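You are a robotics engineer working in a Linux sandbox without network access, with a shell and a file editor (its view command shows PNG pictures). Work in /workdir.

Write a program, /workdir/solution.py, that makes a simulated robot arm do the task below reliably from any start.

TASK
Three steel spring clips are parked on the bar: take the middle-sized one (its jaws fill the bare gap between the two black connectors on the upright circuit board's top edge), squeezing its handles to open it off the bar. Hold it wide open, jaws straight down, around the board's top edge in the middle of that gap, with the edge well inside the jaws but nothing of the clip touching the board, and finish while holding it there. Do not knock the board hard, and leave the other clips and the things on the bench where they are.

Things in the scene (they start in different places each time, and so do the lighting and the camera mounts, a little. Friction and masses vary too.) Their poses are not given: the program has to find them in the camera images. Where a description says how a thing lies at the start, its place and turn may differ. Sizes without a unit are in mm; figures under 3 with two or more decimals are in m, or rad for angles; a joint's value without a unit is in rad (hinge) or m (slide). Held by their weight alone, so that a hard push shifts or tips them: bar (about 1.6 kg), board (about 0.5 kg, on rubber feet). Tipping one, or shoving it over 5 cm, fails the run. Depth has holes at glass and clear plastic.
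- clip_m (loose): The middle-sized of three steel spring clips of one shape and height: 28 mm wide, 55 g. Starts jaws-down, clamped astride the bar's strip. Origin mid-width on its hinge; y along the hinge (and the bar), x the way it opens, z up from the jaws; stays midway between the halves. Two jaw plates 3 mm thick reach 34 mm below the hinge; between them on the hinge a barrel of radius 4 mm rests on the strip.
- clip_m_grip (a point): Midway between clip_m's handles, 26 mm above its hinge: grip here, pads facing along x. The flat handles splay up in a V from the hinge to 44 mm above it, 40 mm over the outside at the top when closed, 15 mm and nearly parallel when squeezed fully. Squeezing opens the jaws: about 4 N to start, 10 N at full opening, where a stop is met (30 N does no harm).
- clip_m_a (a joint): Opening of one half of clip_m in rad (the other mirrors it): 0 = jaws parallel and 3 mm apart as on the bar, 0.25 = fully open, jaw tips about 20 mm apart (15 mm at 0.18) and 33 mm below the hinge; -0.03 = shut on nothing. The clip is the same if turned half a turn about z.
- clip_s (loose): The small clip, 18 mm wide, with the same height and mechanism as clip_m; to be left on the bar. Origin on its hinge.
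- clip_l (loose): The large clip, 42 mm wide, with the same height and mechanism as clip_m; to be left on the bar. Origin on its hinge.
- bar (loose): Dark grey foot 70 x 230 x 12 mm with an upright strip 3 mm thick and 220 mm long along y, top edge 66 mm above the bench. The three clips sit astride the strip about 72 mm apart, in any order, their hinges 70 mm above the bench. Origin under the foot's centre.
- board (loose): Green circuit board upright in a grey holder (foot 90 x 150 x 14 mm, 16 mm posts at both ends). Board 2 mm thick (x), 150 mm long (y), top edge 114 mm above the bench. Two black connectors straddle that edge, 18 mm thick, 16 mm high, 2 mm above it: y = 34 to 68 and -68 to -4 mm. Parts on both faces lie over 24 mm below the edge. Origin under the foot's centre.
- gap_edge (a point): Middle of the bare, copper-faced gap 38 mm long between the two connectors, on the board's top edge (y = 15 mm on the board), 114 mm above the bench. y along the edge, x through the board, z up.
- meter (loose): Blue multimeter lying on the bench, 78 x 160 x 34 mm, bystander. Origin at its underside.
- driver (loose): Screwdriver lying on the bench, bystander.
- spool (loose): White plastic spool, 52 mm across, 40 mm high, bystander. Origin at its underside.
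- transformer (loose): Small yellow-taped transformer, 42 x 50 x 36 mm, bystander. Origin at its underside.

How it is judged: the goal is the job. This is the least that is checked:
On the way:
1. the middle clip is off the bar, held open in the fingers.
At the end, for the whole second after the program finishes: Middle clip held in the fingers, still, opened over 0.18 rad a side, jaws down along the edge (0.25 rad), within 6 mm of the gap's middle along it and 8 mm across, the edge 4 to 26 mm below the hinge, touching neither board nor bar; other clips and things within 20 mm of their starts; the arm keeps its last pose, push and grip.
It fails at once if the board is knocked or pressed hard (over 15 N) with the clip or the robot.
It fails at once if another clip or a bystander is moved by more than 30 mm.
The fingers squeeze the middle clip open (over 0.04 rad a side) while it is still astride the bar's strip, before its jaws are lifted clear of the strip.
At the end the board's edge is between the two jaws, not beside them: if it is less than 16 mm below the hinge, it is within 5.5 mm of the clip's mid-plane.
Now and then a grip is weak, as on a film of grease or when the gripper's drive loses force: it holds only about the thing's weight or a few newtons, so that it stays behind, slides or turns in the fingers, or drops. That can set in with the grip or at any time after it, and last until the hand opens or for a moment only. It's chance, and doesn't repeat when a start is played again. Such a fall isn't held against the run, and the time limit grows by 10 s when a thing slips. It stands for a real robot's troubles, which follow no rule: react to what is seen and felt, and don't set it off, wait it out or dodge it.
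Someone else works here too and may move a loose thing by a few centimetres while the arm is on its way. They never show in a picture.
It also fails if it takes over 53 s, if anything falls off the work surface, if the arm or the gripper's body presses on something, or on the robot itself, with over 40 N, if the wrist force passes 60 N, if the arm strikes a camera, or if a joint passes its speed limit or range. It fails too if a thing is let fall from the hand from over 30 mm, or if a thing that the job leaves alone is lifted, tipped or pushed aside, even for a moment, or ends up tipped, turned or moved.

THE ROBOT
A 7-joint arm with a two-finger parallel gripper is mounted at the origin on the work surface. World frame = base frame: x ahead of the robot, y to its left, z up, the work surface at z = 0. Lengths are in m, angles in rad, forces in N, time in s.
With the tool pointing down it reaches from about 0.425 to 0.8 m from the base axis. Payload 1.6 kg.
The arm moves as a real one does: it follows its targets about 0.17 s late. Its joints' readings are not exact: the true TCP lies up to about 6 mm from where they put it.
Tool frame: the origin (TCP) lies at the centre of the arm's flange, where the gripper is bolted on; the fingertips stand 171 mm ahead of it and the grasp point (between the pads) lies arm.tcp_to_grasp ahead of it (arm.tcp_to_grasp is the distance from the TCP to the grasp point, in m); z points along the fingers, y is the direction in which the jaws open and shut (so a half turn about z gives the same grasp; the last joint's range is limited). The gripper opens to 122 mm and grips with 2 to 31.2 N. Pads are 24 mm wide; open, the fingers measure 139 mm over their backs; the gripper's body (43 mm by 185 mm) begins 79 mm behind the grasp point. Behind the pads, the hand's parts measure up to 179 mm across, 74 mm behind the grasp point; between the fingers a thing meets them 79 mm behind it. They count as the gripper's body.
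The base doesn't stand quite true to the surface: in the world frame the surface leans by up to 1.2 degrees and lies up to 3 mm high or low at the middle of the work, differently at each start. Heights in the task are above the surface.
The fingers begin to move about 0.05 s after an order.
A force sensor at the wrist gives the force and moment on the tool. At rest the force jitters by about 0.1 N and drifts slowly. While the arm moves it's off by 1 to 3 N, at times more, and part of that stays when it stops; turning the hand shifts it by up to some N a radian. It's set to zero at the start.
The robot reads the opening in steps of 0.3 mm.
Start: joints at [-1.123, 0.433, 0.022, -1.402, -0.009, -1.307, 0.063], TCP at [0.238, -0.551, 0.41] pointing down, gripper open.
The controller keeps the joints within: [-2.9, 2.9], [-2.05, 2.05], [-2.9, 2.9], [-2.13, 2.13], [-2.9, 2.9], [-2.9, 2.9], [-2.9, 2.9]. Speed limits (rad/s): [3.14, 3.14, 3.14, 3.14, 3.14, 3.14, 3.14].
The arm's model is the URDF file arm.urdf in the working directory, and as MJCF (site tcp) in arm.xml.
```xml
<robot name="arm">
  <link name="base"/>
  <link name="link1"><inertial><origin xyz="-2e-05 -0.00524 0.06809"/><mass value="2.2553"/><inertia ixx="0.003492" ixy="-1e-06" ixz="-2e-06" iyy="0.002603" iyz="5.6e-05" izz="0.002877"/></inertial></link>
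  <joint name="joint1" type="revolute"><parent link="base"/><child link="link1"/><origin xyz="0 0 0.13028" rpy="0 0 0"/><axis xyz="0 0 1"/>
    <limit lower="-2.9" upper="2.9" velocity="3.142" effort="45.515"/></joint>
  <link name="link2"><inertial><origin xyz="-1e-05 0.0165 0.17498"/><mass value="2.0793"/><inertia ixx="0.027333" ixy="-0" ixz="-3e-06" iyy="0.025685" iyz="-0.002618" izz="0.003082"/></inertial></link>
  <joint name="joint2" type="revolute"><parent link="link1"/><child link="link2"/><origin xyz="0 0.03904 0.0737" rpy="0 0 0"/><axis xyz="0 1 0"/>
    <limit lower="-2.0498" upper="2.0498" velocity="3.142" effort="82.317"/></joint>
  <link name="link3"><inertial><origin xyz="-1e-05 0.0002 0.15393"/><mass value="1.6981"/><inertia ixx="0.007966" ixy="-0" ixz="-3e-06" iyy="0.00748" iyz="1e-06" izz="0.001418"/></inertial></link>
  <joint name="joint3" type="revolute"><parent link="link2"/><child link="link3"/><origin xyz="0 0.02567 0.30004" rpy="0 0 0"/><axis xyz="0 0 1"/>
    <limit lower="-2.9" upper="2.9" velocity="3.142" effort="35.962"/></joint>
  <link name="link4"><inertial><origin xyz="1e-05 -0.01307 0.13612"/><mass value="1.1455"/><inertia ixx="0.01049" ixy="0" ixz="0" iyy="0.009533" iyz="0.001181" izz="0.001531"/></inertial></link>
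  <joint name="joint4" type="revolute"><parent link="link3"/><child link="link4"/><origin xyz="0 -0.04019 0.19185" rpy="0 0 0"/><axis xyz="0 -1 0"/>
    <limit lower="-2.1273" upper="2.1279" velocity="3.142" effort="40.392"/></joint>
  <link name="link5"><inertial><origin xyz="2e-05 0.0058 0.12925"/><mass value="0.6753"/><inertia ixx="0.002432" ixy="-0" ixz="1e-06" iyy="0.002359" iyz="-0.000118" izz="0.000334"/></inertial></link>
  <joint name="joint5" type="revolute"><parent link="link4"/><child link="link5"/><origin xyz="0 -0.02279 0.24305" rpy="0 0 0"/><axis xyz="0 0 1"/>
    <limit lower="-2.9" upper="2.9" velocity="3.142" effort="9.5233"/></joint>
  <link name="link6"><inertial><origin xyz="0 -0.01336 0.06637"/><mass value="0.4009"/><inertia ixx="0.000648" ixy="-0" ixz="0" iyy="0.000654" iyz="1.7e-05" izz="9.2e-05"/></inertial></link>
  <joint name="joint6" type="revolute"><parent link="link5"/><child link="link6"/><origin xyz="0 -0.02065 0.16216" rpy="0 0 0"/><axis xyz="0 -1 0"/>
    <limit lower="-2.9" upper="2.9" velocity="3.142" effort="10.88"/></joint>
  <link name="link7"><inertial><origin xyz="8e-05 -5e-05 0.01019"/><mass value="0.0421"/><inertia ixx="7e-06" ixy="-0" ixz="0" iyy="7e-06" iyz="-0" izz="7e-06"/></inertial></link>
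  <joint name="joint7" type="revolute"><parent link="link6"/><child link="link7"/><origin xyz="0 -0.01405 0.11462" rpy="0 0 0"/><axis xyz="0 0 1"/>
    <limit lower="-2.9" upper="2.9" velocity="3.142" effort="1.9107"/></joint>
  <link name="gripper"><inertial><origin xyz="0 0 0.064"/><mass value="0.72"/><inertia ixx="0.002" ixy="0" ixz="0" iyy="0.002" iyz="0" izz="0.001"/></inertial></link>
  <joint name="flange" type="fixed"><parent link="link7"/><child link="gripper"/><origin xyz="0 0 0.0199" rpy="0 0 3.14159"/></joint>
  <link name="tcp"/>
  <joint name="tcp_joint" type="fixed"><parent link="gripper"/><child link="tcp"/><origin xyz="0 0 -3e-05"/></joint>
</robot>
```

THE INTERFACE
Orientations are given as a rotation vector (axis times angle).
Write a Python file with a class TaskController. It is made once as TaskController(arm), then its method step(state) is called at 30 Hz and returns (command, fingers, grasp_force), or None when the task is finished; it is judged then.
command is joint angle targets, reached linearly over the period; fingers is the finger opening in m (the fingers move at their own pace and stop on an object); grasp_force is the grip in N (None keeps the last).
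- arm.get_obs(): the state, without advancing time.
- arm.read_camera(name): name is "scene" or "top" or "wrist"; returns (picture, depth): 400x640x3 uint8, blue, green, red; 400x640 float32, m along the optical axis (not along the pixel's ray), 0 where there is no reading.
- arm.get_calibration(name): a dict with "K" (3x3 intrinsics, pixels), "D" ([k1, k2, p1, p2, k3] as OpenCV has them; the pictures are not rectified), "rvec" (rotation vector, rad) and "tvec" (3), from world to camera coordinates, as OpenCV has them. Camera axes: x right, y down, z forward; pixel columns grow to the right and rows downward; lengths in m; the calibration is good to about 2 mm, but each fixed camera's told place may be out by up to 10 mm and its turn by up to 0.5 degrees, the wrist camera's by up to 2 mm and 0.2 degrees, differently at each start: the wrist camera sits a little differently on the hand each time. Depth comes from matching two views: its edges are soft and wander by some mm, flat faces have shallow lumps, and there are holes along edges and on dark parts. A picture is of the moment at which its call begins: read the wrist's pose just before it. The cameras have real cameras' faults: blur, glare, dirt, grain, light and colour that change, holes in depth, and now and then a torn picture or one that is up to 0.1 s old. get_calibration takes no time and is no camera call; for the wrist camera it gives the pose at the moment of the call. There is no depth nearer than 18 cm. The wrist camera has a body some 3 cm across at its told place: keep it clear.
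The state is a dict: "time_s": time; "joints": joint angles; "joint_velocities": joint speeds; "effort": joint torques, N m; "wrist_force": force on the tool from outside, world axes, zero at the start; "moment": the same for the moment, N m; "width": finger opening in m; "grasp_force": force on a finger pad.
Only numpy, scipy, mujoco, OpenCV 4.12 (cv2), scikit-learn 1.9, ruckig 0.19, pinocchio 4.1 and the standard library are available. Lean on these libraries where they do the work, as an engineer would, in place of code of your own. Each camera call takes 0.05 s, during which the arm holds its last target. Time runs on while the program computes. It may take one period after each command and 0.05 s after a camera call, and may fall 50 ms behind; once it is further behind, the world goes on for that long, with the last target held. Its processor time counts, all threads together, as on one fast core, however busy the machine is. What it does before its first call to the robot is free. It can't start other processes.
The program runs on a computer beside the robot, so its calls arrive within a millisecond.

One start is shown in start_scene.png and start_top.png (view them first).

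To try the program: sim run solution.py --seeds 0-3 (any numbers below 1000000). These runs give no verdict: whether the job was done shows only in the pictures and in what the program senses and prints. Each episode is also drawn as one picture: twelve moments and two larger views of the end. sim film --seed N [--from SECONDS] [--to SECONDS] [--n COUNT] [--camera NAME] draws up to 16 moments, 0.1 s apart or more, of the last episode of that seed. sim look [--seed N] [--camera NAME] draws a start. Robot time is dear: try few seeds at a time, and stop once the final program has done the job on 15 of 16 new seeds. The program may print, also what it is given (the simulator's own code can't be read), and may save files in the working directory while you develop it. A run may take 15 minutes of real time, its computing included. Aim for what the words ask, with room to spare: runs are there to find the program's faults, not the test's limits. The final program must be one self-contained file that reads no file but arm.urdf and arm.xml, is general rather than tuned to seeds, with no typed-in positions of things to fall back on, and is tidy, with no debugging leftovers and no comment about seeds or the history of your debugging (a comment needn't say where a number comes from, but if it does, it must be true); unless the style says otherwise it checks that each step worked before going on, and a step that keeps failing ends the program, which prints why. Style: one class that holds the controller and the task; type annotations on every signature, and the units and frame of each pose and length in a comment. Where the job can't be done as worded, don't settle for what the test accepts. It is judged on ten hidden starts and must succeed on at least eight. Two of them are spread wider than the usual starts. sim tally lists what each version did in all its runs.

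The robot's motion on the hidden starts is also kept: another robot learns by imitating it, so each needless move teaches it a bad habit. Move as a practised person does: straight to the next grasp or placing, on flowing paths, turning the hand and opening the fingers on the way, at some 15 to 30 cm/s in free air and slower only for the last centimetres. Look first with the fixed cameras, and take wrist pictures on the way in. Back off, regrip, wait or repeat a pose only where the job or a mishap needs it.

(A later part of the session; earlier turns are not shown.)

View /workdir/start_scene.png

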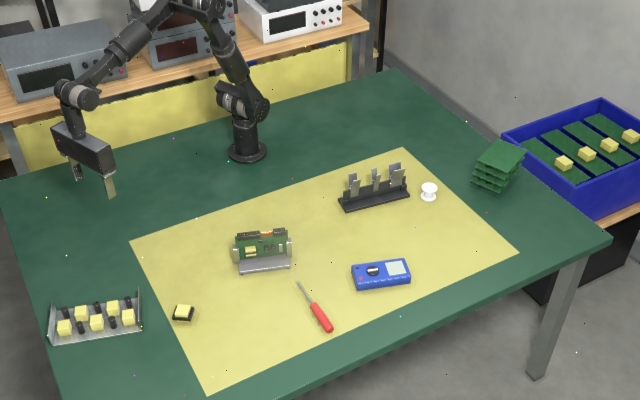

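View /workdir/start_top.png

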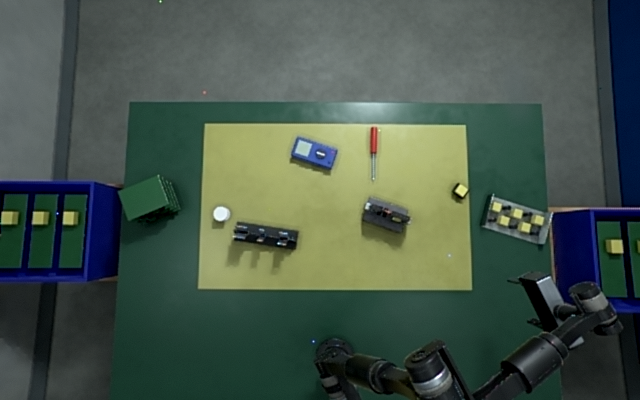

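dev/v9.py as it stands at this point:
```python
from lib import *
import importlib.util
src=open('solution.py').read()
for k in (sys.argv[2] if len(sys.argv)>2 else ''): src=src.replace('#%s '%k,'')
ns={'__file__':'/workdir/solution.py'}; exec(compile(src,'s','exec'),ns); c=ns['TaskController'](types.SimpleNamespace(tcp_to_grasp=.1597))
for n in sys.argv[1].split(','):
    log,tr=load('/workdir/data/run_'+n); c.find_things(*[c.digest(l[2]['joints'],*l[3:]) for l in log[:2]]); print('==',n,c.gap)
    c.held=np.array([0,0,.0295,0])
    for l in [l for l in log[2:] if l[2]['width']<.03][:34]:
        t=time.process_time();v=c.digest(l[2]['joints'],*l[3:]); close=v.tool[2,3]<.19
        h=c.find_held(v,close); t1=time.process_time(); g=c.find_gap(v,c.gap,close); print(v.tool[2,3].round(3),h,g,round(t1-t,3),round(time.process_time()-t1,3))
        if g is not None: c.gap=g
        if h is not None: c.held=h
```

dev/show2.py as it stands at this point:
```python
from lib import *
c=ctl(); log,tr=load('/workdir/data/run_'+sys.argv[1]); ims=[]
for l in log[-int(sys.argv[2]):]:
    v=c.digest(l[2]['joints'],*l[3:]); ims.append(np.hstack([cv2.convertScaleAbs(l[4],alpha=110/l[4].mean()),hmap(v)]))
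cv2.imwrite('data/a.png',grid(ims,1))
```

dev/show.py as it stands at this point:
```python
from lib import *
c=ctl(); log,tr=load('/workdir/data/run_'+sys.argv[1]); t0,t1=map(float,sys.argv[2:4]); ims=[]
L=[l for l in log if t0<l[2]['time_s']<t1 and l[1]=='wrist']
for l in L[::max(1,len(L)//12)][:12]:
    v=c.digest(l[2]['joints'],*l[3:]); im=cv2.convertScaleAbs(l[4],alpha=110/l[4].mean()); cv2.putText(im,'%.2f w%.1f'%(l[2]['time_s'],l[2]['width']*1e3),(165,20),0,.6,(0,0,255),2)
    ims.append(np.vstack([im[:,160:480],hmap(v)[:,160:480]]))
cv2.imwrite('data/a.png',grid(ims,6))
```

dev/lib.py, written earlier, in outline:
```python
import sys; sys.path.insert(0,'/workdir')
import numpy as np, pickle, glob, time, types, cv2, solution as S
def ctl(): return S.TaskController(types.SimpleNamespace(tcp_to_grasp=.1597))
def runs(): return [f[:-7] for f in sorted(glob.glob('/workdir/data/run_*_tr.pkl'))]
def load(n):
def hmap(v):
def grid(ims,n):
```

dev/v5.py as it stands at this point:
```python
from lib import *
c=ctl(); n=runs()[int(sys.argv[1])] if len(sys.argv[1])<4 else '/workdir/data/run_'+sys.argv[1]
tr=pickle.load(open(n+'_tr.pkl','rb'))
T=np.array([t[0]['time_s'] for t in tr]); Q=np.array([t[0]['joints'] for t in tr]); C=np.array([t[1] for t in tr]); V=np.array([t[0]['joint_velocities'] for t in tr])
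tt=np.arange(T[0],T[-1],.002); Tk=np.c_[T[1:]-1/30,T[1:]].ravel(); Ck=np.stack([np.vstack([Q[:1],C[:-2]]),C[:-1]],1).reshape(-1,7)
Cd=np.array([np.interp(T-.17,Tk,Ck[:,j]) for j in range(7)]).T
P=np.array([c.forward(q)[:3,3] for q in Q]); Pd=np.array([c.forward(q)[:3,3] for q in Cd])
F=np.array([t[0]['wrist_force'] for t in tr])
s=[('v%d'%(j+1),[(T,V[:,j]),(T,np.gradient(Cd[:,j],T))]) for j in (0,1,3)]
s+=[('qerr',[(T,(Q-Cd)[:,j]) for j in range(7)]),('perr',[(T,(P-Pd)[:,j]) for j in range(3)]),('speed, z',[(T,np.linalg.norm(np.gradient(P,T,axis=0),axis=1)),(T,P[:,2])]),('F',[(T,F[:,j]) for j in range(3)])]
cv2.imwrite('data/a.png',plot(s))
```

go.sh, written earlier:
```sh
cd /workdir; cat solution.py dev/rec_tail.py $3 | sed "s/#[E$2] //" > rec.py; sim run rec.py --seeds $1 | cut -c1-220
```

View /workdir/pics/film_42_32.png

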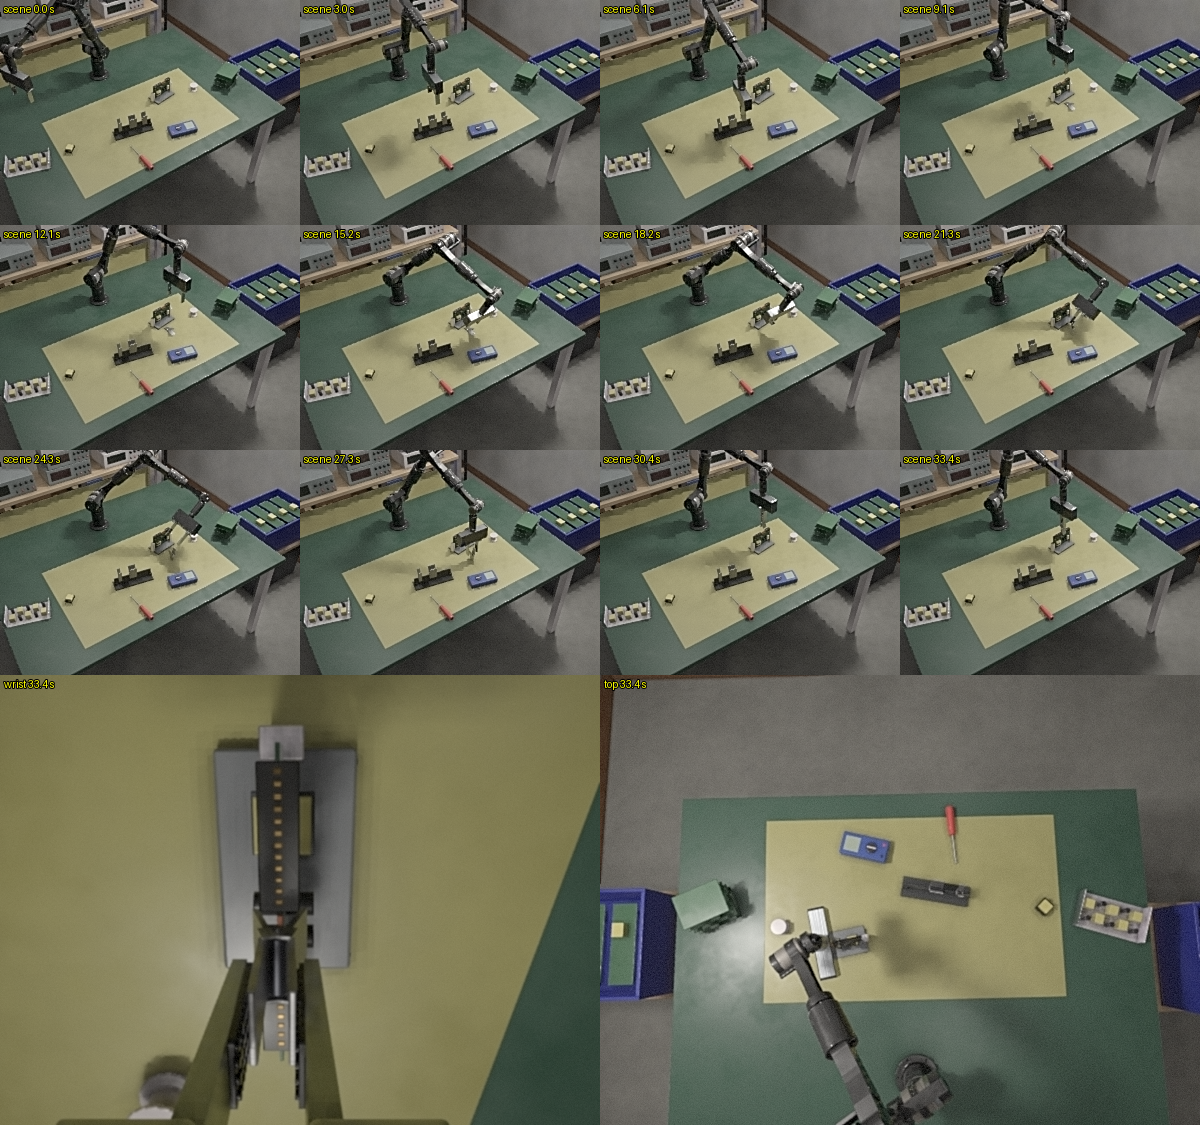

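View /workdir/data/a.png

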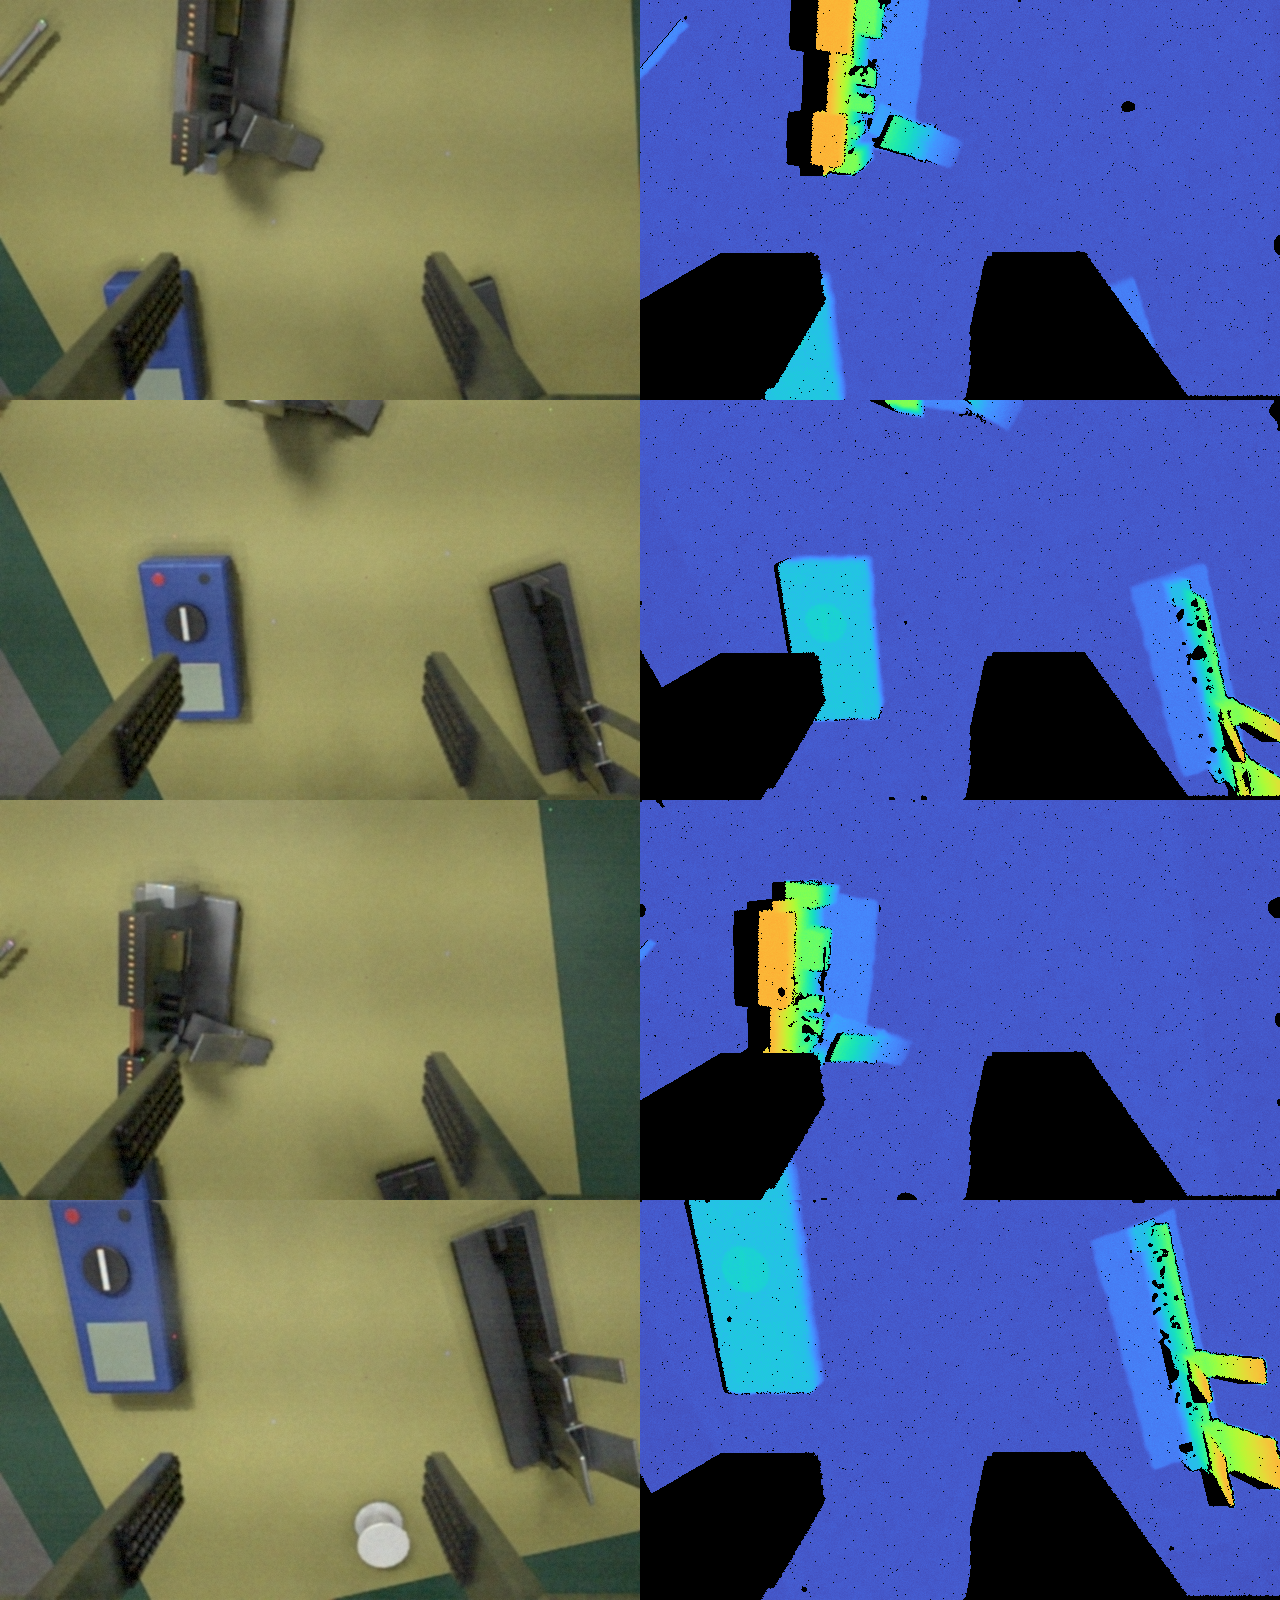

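```bash
cd /workdir; cat > dev/fault.tpl <<'E'
_B2=TaskController
MODE='@M@'
class TaskController(_B2):
    _t=None; _on=None; _done=False
    def squeeze(s):
        if MODE in('slid','turned') and not s._done:
            s._done=True
            ch=0.014*s.up() if MODE=='slid' else np.r_[0,0,0,0,s.turn(s.aim).apply([0,.28,0])[:2]]
            yield from s.until(s.stroke(ch,ADJUST)+.3)
        return (yield from super().squeeze())
    def step(s,st):
        r=super().step(st)
        if r is None: return None
        t=st['time_s']; z=s.grasp_point()[2]
        if s._t is None and st['grasp_force']>25: s._t=t; s._z=z
        if MODE=='weakgrip' and s._on is None and st['width']<.045: s._on=t
        if s._t is not None and s._on is None:
            if MODE in('weakair','moment') and t>s._t+1.5: s._on=t
            if MODE in('weaklift','stay') and z>s._z+.006: s._on=t
            if MODE=='weakgap' and t>s._t+2 and z<.172: s._on=t
            if MODE=='dropgap' and t>s._t+2 and z<.168: s._on=t
        if s._on is not None and not s._done:
            if MODE in('stay','dropgap'):
                if t<s._on+.4: return r[0],.05,r[2]
            elif MODE=='moment':
                if t<s._on+.3: return r[0],r[1],2.0
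            elif r[1]>.05: s._done=True
            else: return r[0],r[1],2.0
        return r
E
i=40; for m in weakair weaklift weakgap weakgrip moment stay dropgap slid turned; do sed "s/@M@/$m/" dev/fault.tpl > dev/f.py; echo "#### $m"; bash dev/go.sh $i "" dev/f.py | grep -v '1 run'; i=$((i+1)); done
```

```text
#### weakair
seed 40: ran (18.57 s)
  peaks (forces smoothed over 0.04 s; joint_speed as a share of its limit): {'wrist_N': 2.77, 'joint_speed': 0.4}
  printed:
    The grip gave way at 6.3 s.
    stand [ 0.5557  0.0786 -0.8708] 1 [ 0.5565  0.0791  0.061  -0.8708 -0.0084  0.0155] 7.0
    touch 11.6 [-0.0004 -0.0003  0.0094]
    17.15 end [ 1.2128  0.2682 -0.1651] True [-0.0017  0.0003  0.0295 -0.0053]
    17.27 end [0.8726 0.1926 0.0019] True [-0.0017  0.0004  0.0296 -0.0053]
    Holding the clip open around the edge at 17.3 s.
    /workdir/data/run_19776027
seed 40 drawn, picture: /workdir/pics/film_43_40.png
#### weaklift
seed 41: ran (18.68 s)
  peaks (forces smoothed over 0.04 s; joint_speed as a share of its limit): {'wrist_N': 7.43, 'joint_speed': 0.23}; upsets: ['board was moved 15 mm at 14.4 s']
  printed:
    The grip gave way at 6.7 s.
    stand [ 0.6128  0.2342 -1.2215] 0 [ 0.6129  0.2353  0.0563 -1.2215 -0.0194  0.0004] 7.2167
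    touch 11.35 [-0.0003  0.0001  0.0161]
    17.27 end [ 1.756   0.3368 -0.1475] True [-0.0012  0.0018  0.0321 -0.008 ]
    17.38 end [ 1.5951  0.3632 -0.2803] True [-0.0012  0.002   0.0318 -0.008 ]
    Holding the clip open around the edge at 17.4 s.
    /workdir/data/run_19987026
seed 41 drawn, picture: /workdir/pics/film_44_41.png
#### weakgap
seed 42: ran (15.57 s)
  peaks (forces smoothed over 0.04 s; joint_speed as a share of its limit): {'wrist_N': 5.37, 'joint_speed': 0.21}
  printed:
    back out 8.9 0 0.00015031381732780123 False [0.0014 0.0038 0.0186]
    back out 10.4167 0 0.0017825407348358295 False [-0.0002 -0.0003  0.0045]
    The grip gave way at 10.4 s.
    14.15 end [ 0.6009 -0.2653 -0.3341] True [-0.0019  0.0008  0.0337 -0.0181]
    14.27 end [ 0.6736 -0.463  -0.4398] True [-0.0019  0.0007  0.0335 -0.0181]
    Holding the clip open around the edge at 14.3 s.
    /workdir/data/run_20214367
seed 42 drawn, picture: /workdir/pics/film_45_42.png
#### weakgrip
seed 43: ran (13.6 s)
  peaks (forces smoothed over 0.04 s; joint_speed as a share of its limit): {'wrist_N': 2.76, 'joint_speed': 0.21}
  printed:
    12.18 end [ 1.5045  0.2296 -0.5279] True [-0.0016  0.0015  0.0297  0.0051]
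    12.30 end [ 1.3731  0.601  -0.5789] True [-0.0016  0.0016  0.0296  0.0051]
    Holding the clip open around the edge at 12.3 s.
    /workdir/data/run_20365764
seed 43 drawn, picture: /workdir/pics/film_46_43.png
#### moment
seed 44: ran (13.1 s)
  peaks (forces smoothed over 0.04 s; joint_speed as a share of its limit): {'wrist_N': 4.92, 'joint_speed': 0.21}
  printed:
    The grip gave way at 7.7 s.
    11.68 end [ 1.3776 -0.0633  0.1223] True [-0.0011  0.0003  0.0306  0.0045]
    11.80 end [ 1.2495 -0.0095  0.2792] True [-0.0011  0.0005  0.0306  0.0045]
    Holding the clip open around the edge at 11.8 s.
    /workdir/data/run_20512526
seed 44 drawn, picture: /workdir/pics/film_47_44.png
#### stay
seed 45: ran (19.29 s, 0.21 s of it while the program computed)
  peaks (forces smoothed over 0.04 s; joint_speed as a share of its limit): {'wrist_N': 7.53, 'joint_speed': 0.2}
  printed:
    The grip gave way at 6.1 s.
    The grip gave way at 6.7 s.
    lump [0.4842 0.0345] 276 0.01 0.28
    lump [0.4842 0.0345] 276 0.024 0.57
    lump [0.4836 0.036 ] 282 0.01 0.3
    lump [0.4836 0.036 ] 282 0.024 0.54
    lump [0.5148 0.4037] 295 0.01 0.07
    lump [0.5148 0.4037] 295 0.024 0.2
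    lump [0.7215 0.1306] 294 0.01 0.01
    lump [0.7215 0.1306] 294 0.024 0.08
    lump [0.4966 0.0361] 285 0.01 0.44
    lump [0.4966 0.0361] 285 0.024 0.64
    lump [ 0.7601 -0.1113] 251 0.01 0.67
    lump [ 0.7601 -0.1113] 251 0.024 0.51
    lump [0.5124 0.408 ] 269 0.01 0.01
    lump [0.5124 0.408 ] 269 0.024 0.14
    Giving up: the clip is lost, or lies where it cannot be made out
    /workdir/data/run_20666355
seed 45 drawn, picture: /workdir/pics/film_48_45.png
#### dropgap
seed 46: ran (14.95 s)
  peaks (forces smoothed over 0.04 s; joint_speed as a share of its limit): {'wrist_N': 4.53, 'joint_speed': 0.26}
  printed:
    9.73 end [ 0.1839  1.1732 -2.6752] True [-0.0016  0.0009  0.0281 -0.044 ]
    The grip gave way at 9.7 s.
    13.53 end [ 0.7981  0.1341 -0.5407] True [-0.0008  0.0011  0.0305 -0.0198]
    13.65 end [ 0.7364  0.1707 -0.5116] True [-0.0008  0.0011  0.0304 -0.0198]
    Holding the clip open around the edge at 13.7 s.
    /workdir/data/run_20886314
seed 46 drawn, picture: /workdir/pics/film_49_46.png
#### slid
seed 47: ran (14.5 s)
  peaks (forces smoothed over 0.04 s; joint_speed as a share of its limit): {'wrist_N': 1.48, 'joint_speed': 0.32}
  printed:
    13.08 end [ 1.8931 -0.0277 -0.4868] True [-0.0009  0.0009  0.0459 -0.0427]
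    13.20 end [ 1.1346  0.0793 -0.3184] True [-0.0009  0.0007  0.046  -0.0427]
    Holding the clip open around the edge at 13.2 s.
    /workdir/data/run_21064501
seed 47 drawn, picture: /workdir/pics/film_50_47.png
#### turned
seed 48: ran (26.27 s, 0.07 s of it while the program computed)
  peaks (forces smoothed over 0.04 s; joint_speed as a share of its limit): {'wrist_N': 10.44, 'joint_speed': 0.24}; upsets: ['board was moved 16 mm at 1.8 s']
  printed:
    back out 12.65 0 0.0011423850315632979 True [-0.0002 -0.0008  0.0034]
    back out 14.6333 0 0.003396958040139655 True [-0.0007 -0.0002  0.0052]
    back out 17.4333 1 0.00369941448890025 True [-0.0003 -0.0003  0.0055]
    back out 21.75 2 0.004080344640325512 False [-0.0002 -0.0004  0.0051]
    back out 24.9 0 0.0008467900025307416 True [-0.0002 -0.0013  0.0039]
    Giving up: cannot get the clip around the board's edge
    /workdir/data/run_21477296
seed 48 drawn, picture: /workdir/pics/film_51_48.png
```

```bash
cd /workdir; python3 dev/v9.py 21477296 | head -24;  python3 dev/show2.py 20666355 4; cp data/a.png data/b.png; python3 dev/show.py 21477296 8 15
```

View /workdir/data/b.png

View /workdir/data/a.png

```text
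== 21477296 [ 0.4519 -0.1934  1.56  ]
0.243 [0.     0.0003 0.0312 0.    ] [ 0.4526 -0.1788  1.584 ] 0.033 0.05
0.244 None [ 0.4522 -0.18    1.5807] 0.029 0.023
0.244 [0.     0.0004 0.0309 0.    ] [ 0.4523 -0.1801  1.5881] 0.027 0.035
0.243 [0.     0.0004 0.0311 0.    ] [ 0.4522 -0.1806  1.5885] 0.033 0.032
0.245 None [ 0.4521 -0.18    1.5872] 0.028 0.039
0.245 None [ 0.4521 -0.1803  1.5916] 0.032 0.031
0.243 None [ 0.452  -0.1807  1.5945] 0.031 0.029
0.237 None [ 0.4522 -0.1805  1.5897] 0.029 0.033
0.23 None [ 0.4521 -0.1804  1.5947] 0.03 0.03
0.223 None [ 0.4525 -0.1803  1.5925] 0.028 0.036
0.216 None [ 0.4523 -0.1803  1.592 ] 0.03 0.035
0.209 [0.     0.0001 0.0309 0.    ] [ 0.4527 -0.1805  1.5928] 0.031 0.031
0.204 None [ 0.4524 -0.1805  1.5958] 0.026 0.03
0.202 [0.     0.0002 0.0308 0.    ] [ 0.4525 -0.1803  1.5909] 0.027 0.035
0.2 [0.     0.0005 0.0311 0.    ] [ 0.4525 -0.1802  1.5949] 0.021 0.017
0.197 None [ 0.4527 -0.1803  1.5872] 0.016 0.02
0.193 None [ 0.4525 -0.1802  1.595 ] 0.022 0.017
0.188 [0.     0.0003 0.031  0.    ] [ 0.4526 -0.1806  1.5884] 0.021 0.021
0.183 None [ 0.4526 -0.1799  1.5973] 0.02 0.02
0.178 [0.     0.0005 0.0309 0.    ] [ 0.4526 -0.1801  1.5935] 0.019 0.022
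0.173 [0.     0.0027 0.0267 0.    ] [ 0.4527 -0.1799  1.5995] 0.022 0.019
0.17 [0.     0.0006 0.0309 0.    ] [ 0.4526 -0.1799  1.5953] 0.02 0.019
0.168 [0.     0.0008 0.0309 0.    ] [ 0.4529 -0.1795  1.5936] 0.02 0.019
```

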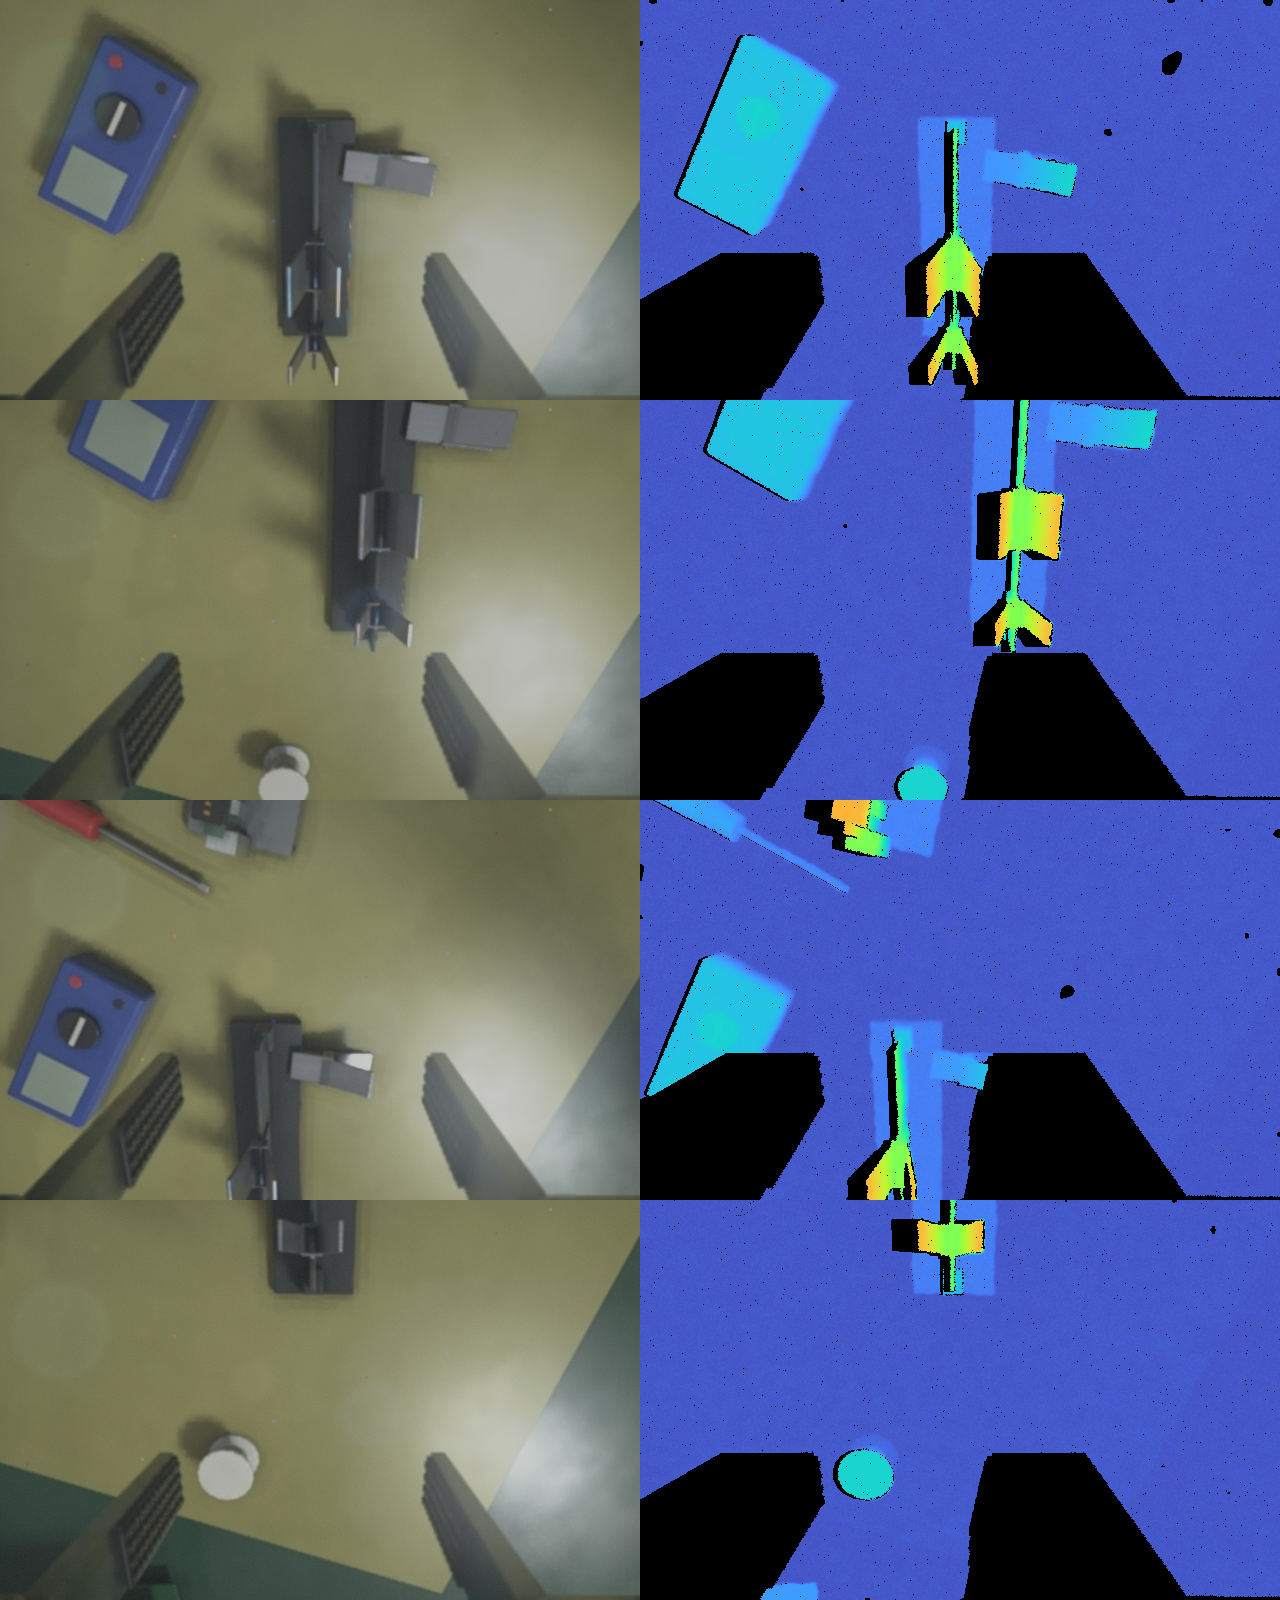

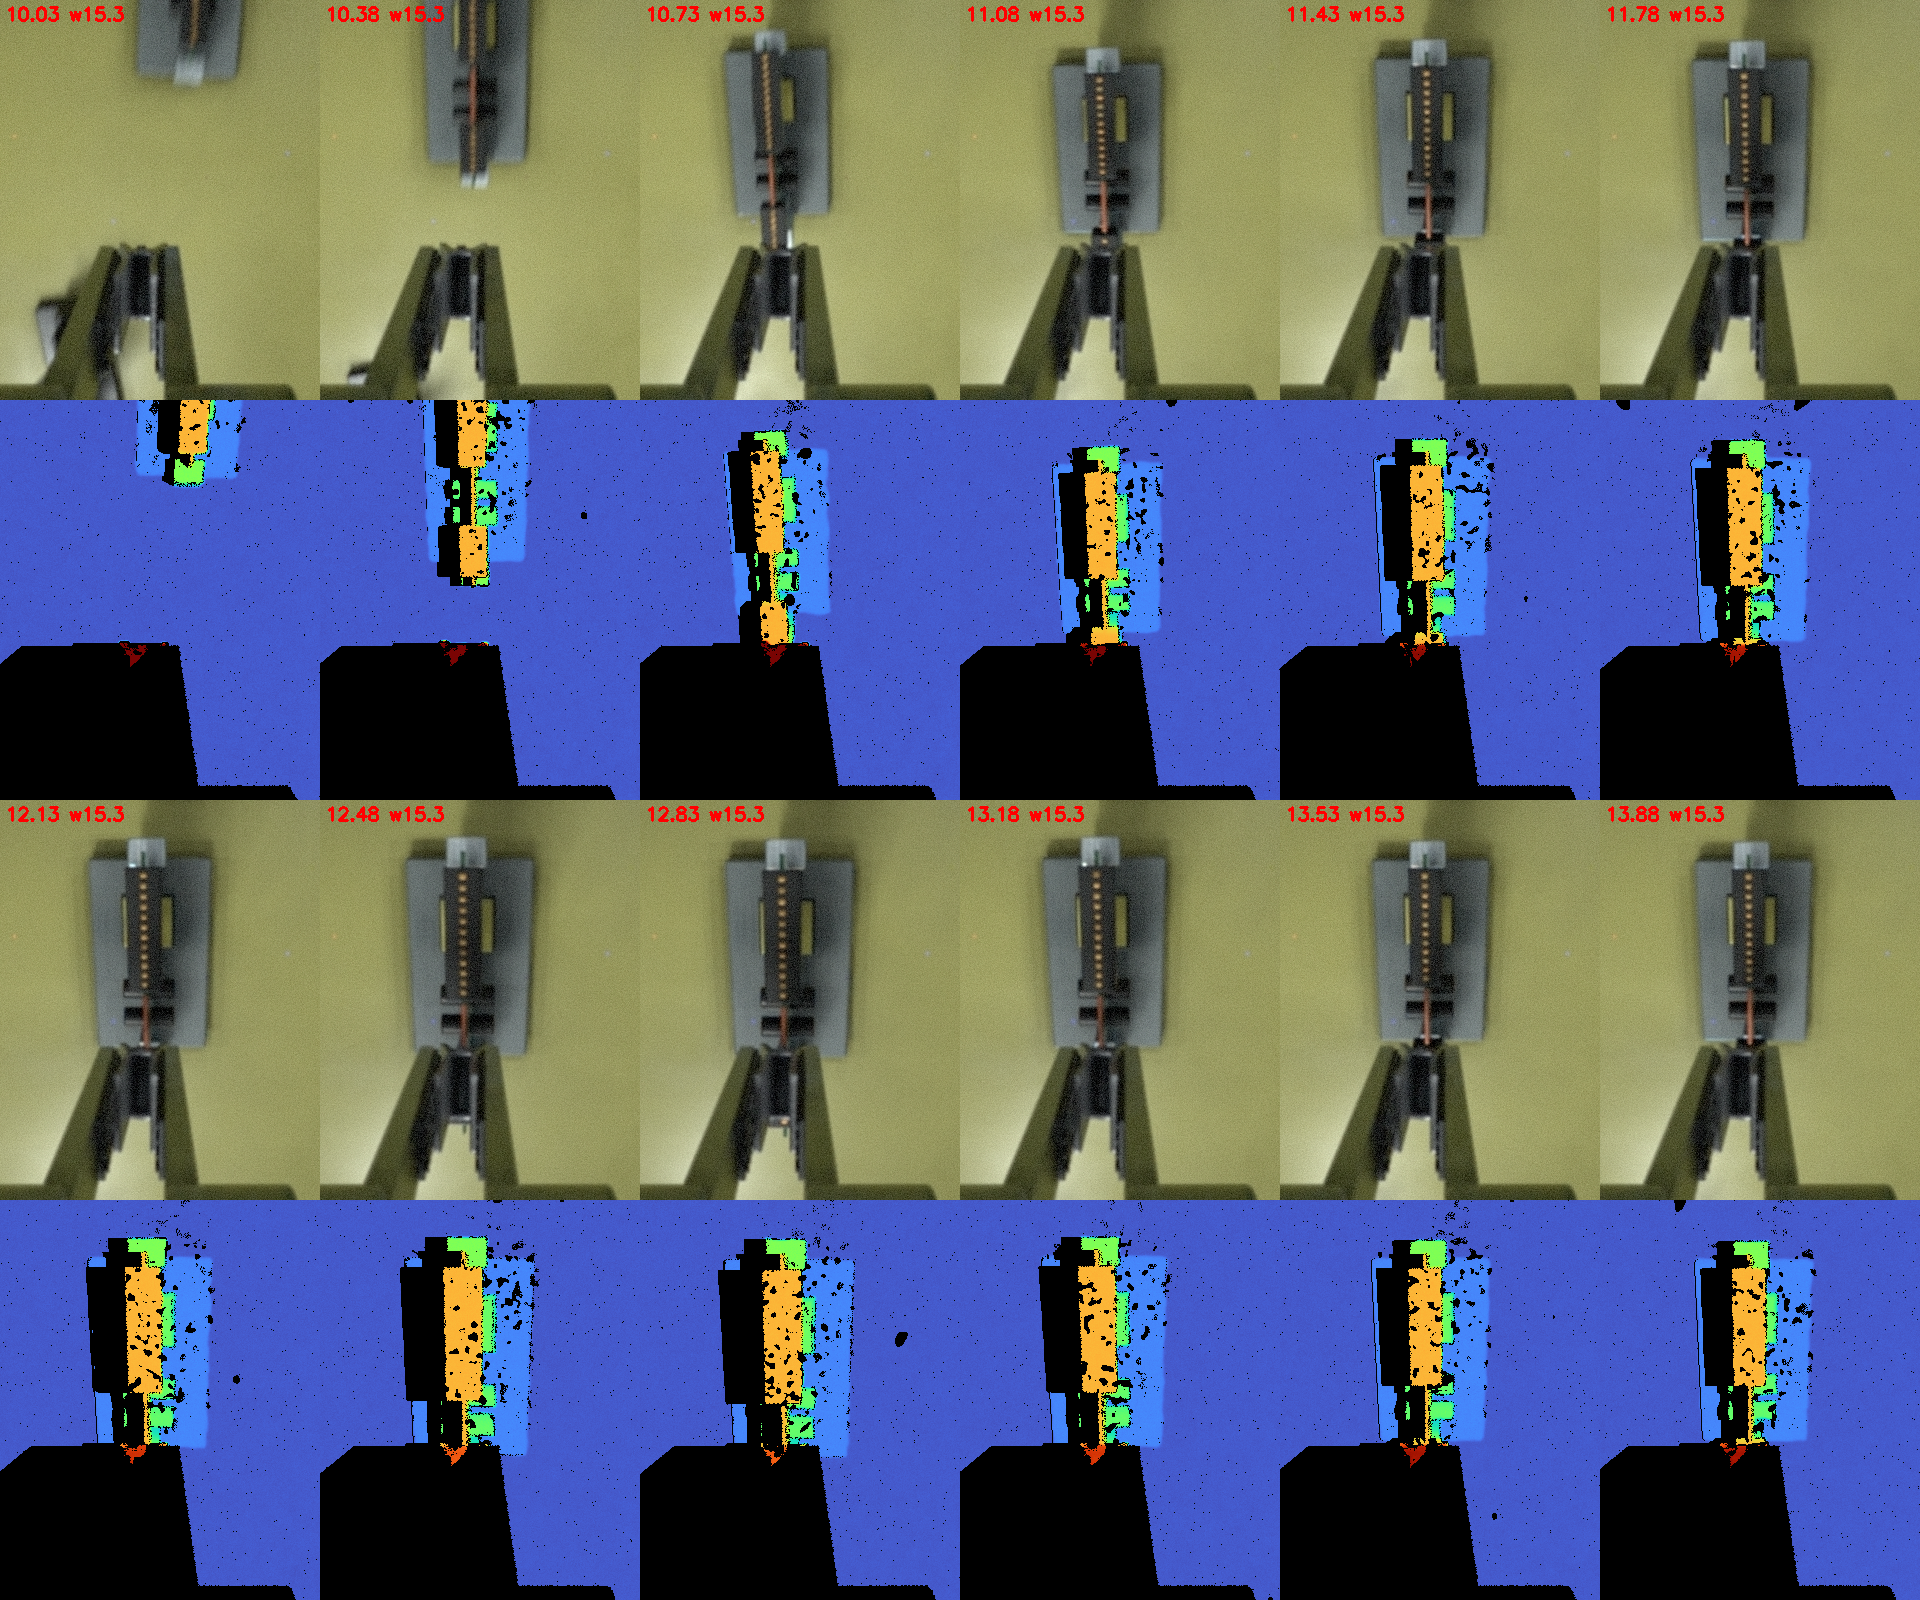

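```bash
cd /workdir; cat > dev/v14.py <<'E'
from lib import *
c=ctl()
for n in runs()[int(sys.argv[1]):]:
    tr=pickle.load(open(n+'_tr.pkl','rb')); T=np.array([x[0]['time_s'] for x in tr]); P=np.array([c.forward(x[0]['joints'])[:3,3] for x in tr]); e=tr[-1][2]
    if tr[-1][0]['width']>.02 or abs(e[2]-.165)>.02: continue
    up=np.array([e[5],-e[4],1]); d=P-e[:3]; d=d-d[:,2:]*up; k=(P[:,2]-e[2]<.019)&(T>T[-1]-2); ax=np.array([np.cos(e[3]),np.sin(e[3])])
    print(n[-8:],'%.1f %.1f'%(abs(d[k,:2]@ax).max()*1e3,abs(d[k,:2]@[-ax[1],ax[0]]).max()*1e3),end=' | ')
E
python3 dev/v14.py 4; python3 dev/v5.py 20214367
```

View /workdir/data/a.png

```text
17335184 0.1 0.1 | 17335599 0.7 0.4 | 17341133 0.9 0.2 | 17342721 0.1 0.6 | 17511977 0.2 0.3 | 17540254 0.9 0.6 | 17548006 0.2 0.8 | 18102702 0.4 0.1 | 18122662 0.4 0.3 | 18133119 0.4 0.6 | 18143790 0.5 0.2 | 18285339 0.7 0.2 | 18337402 1.7 1.4 | 18343097 0.5 0.5 | 18370265 0.4 0.4 | 18487511 0.3 0.2 | 18508650 0.2 0.2 | 18511958 0.4 0.2 | 18541147 0.3 0.4 | 19534104 0.4 0.1 | 19539081 0.3 0.6 | 19560546 0.6 0.2 | 19776027 0.1 0.1 | 19987026 0.1 0.1 | 20214367 0.8 0.6 | 20365764 0.1 0.1 | 20512526 0.2 0.2 | 20886314 1.8 0.3 | 21064501 0.3 0.3 | 21477296 1.3 0.5 |
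```

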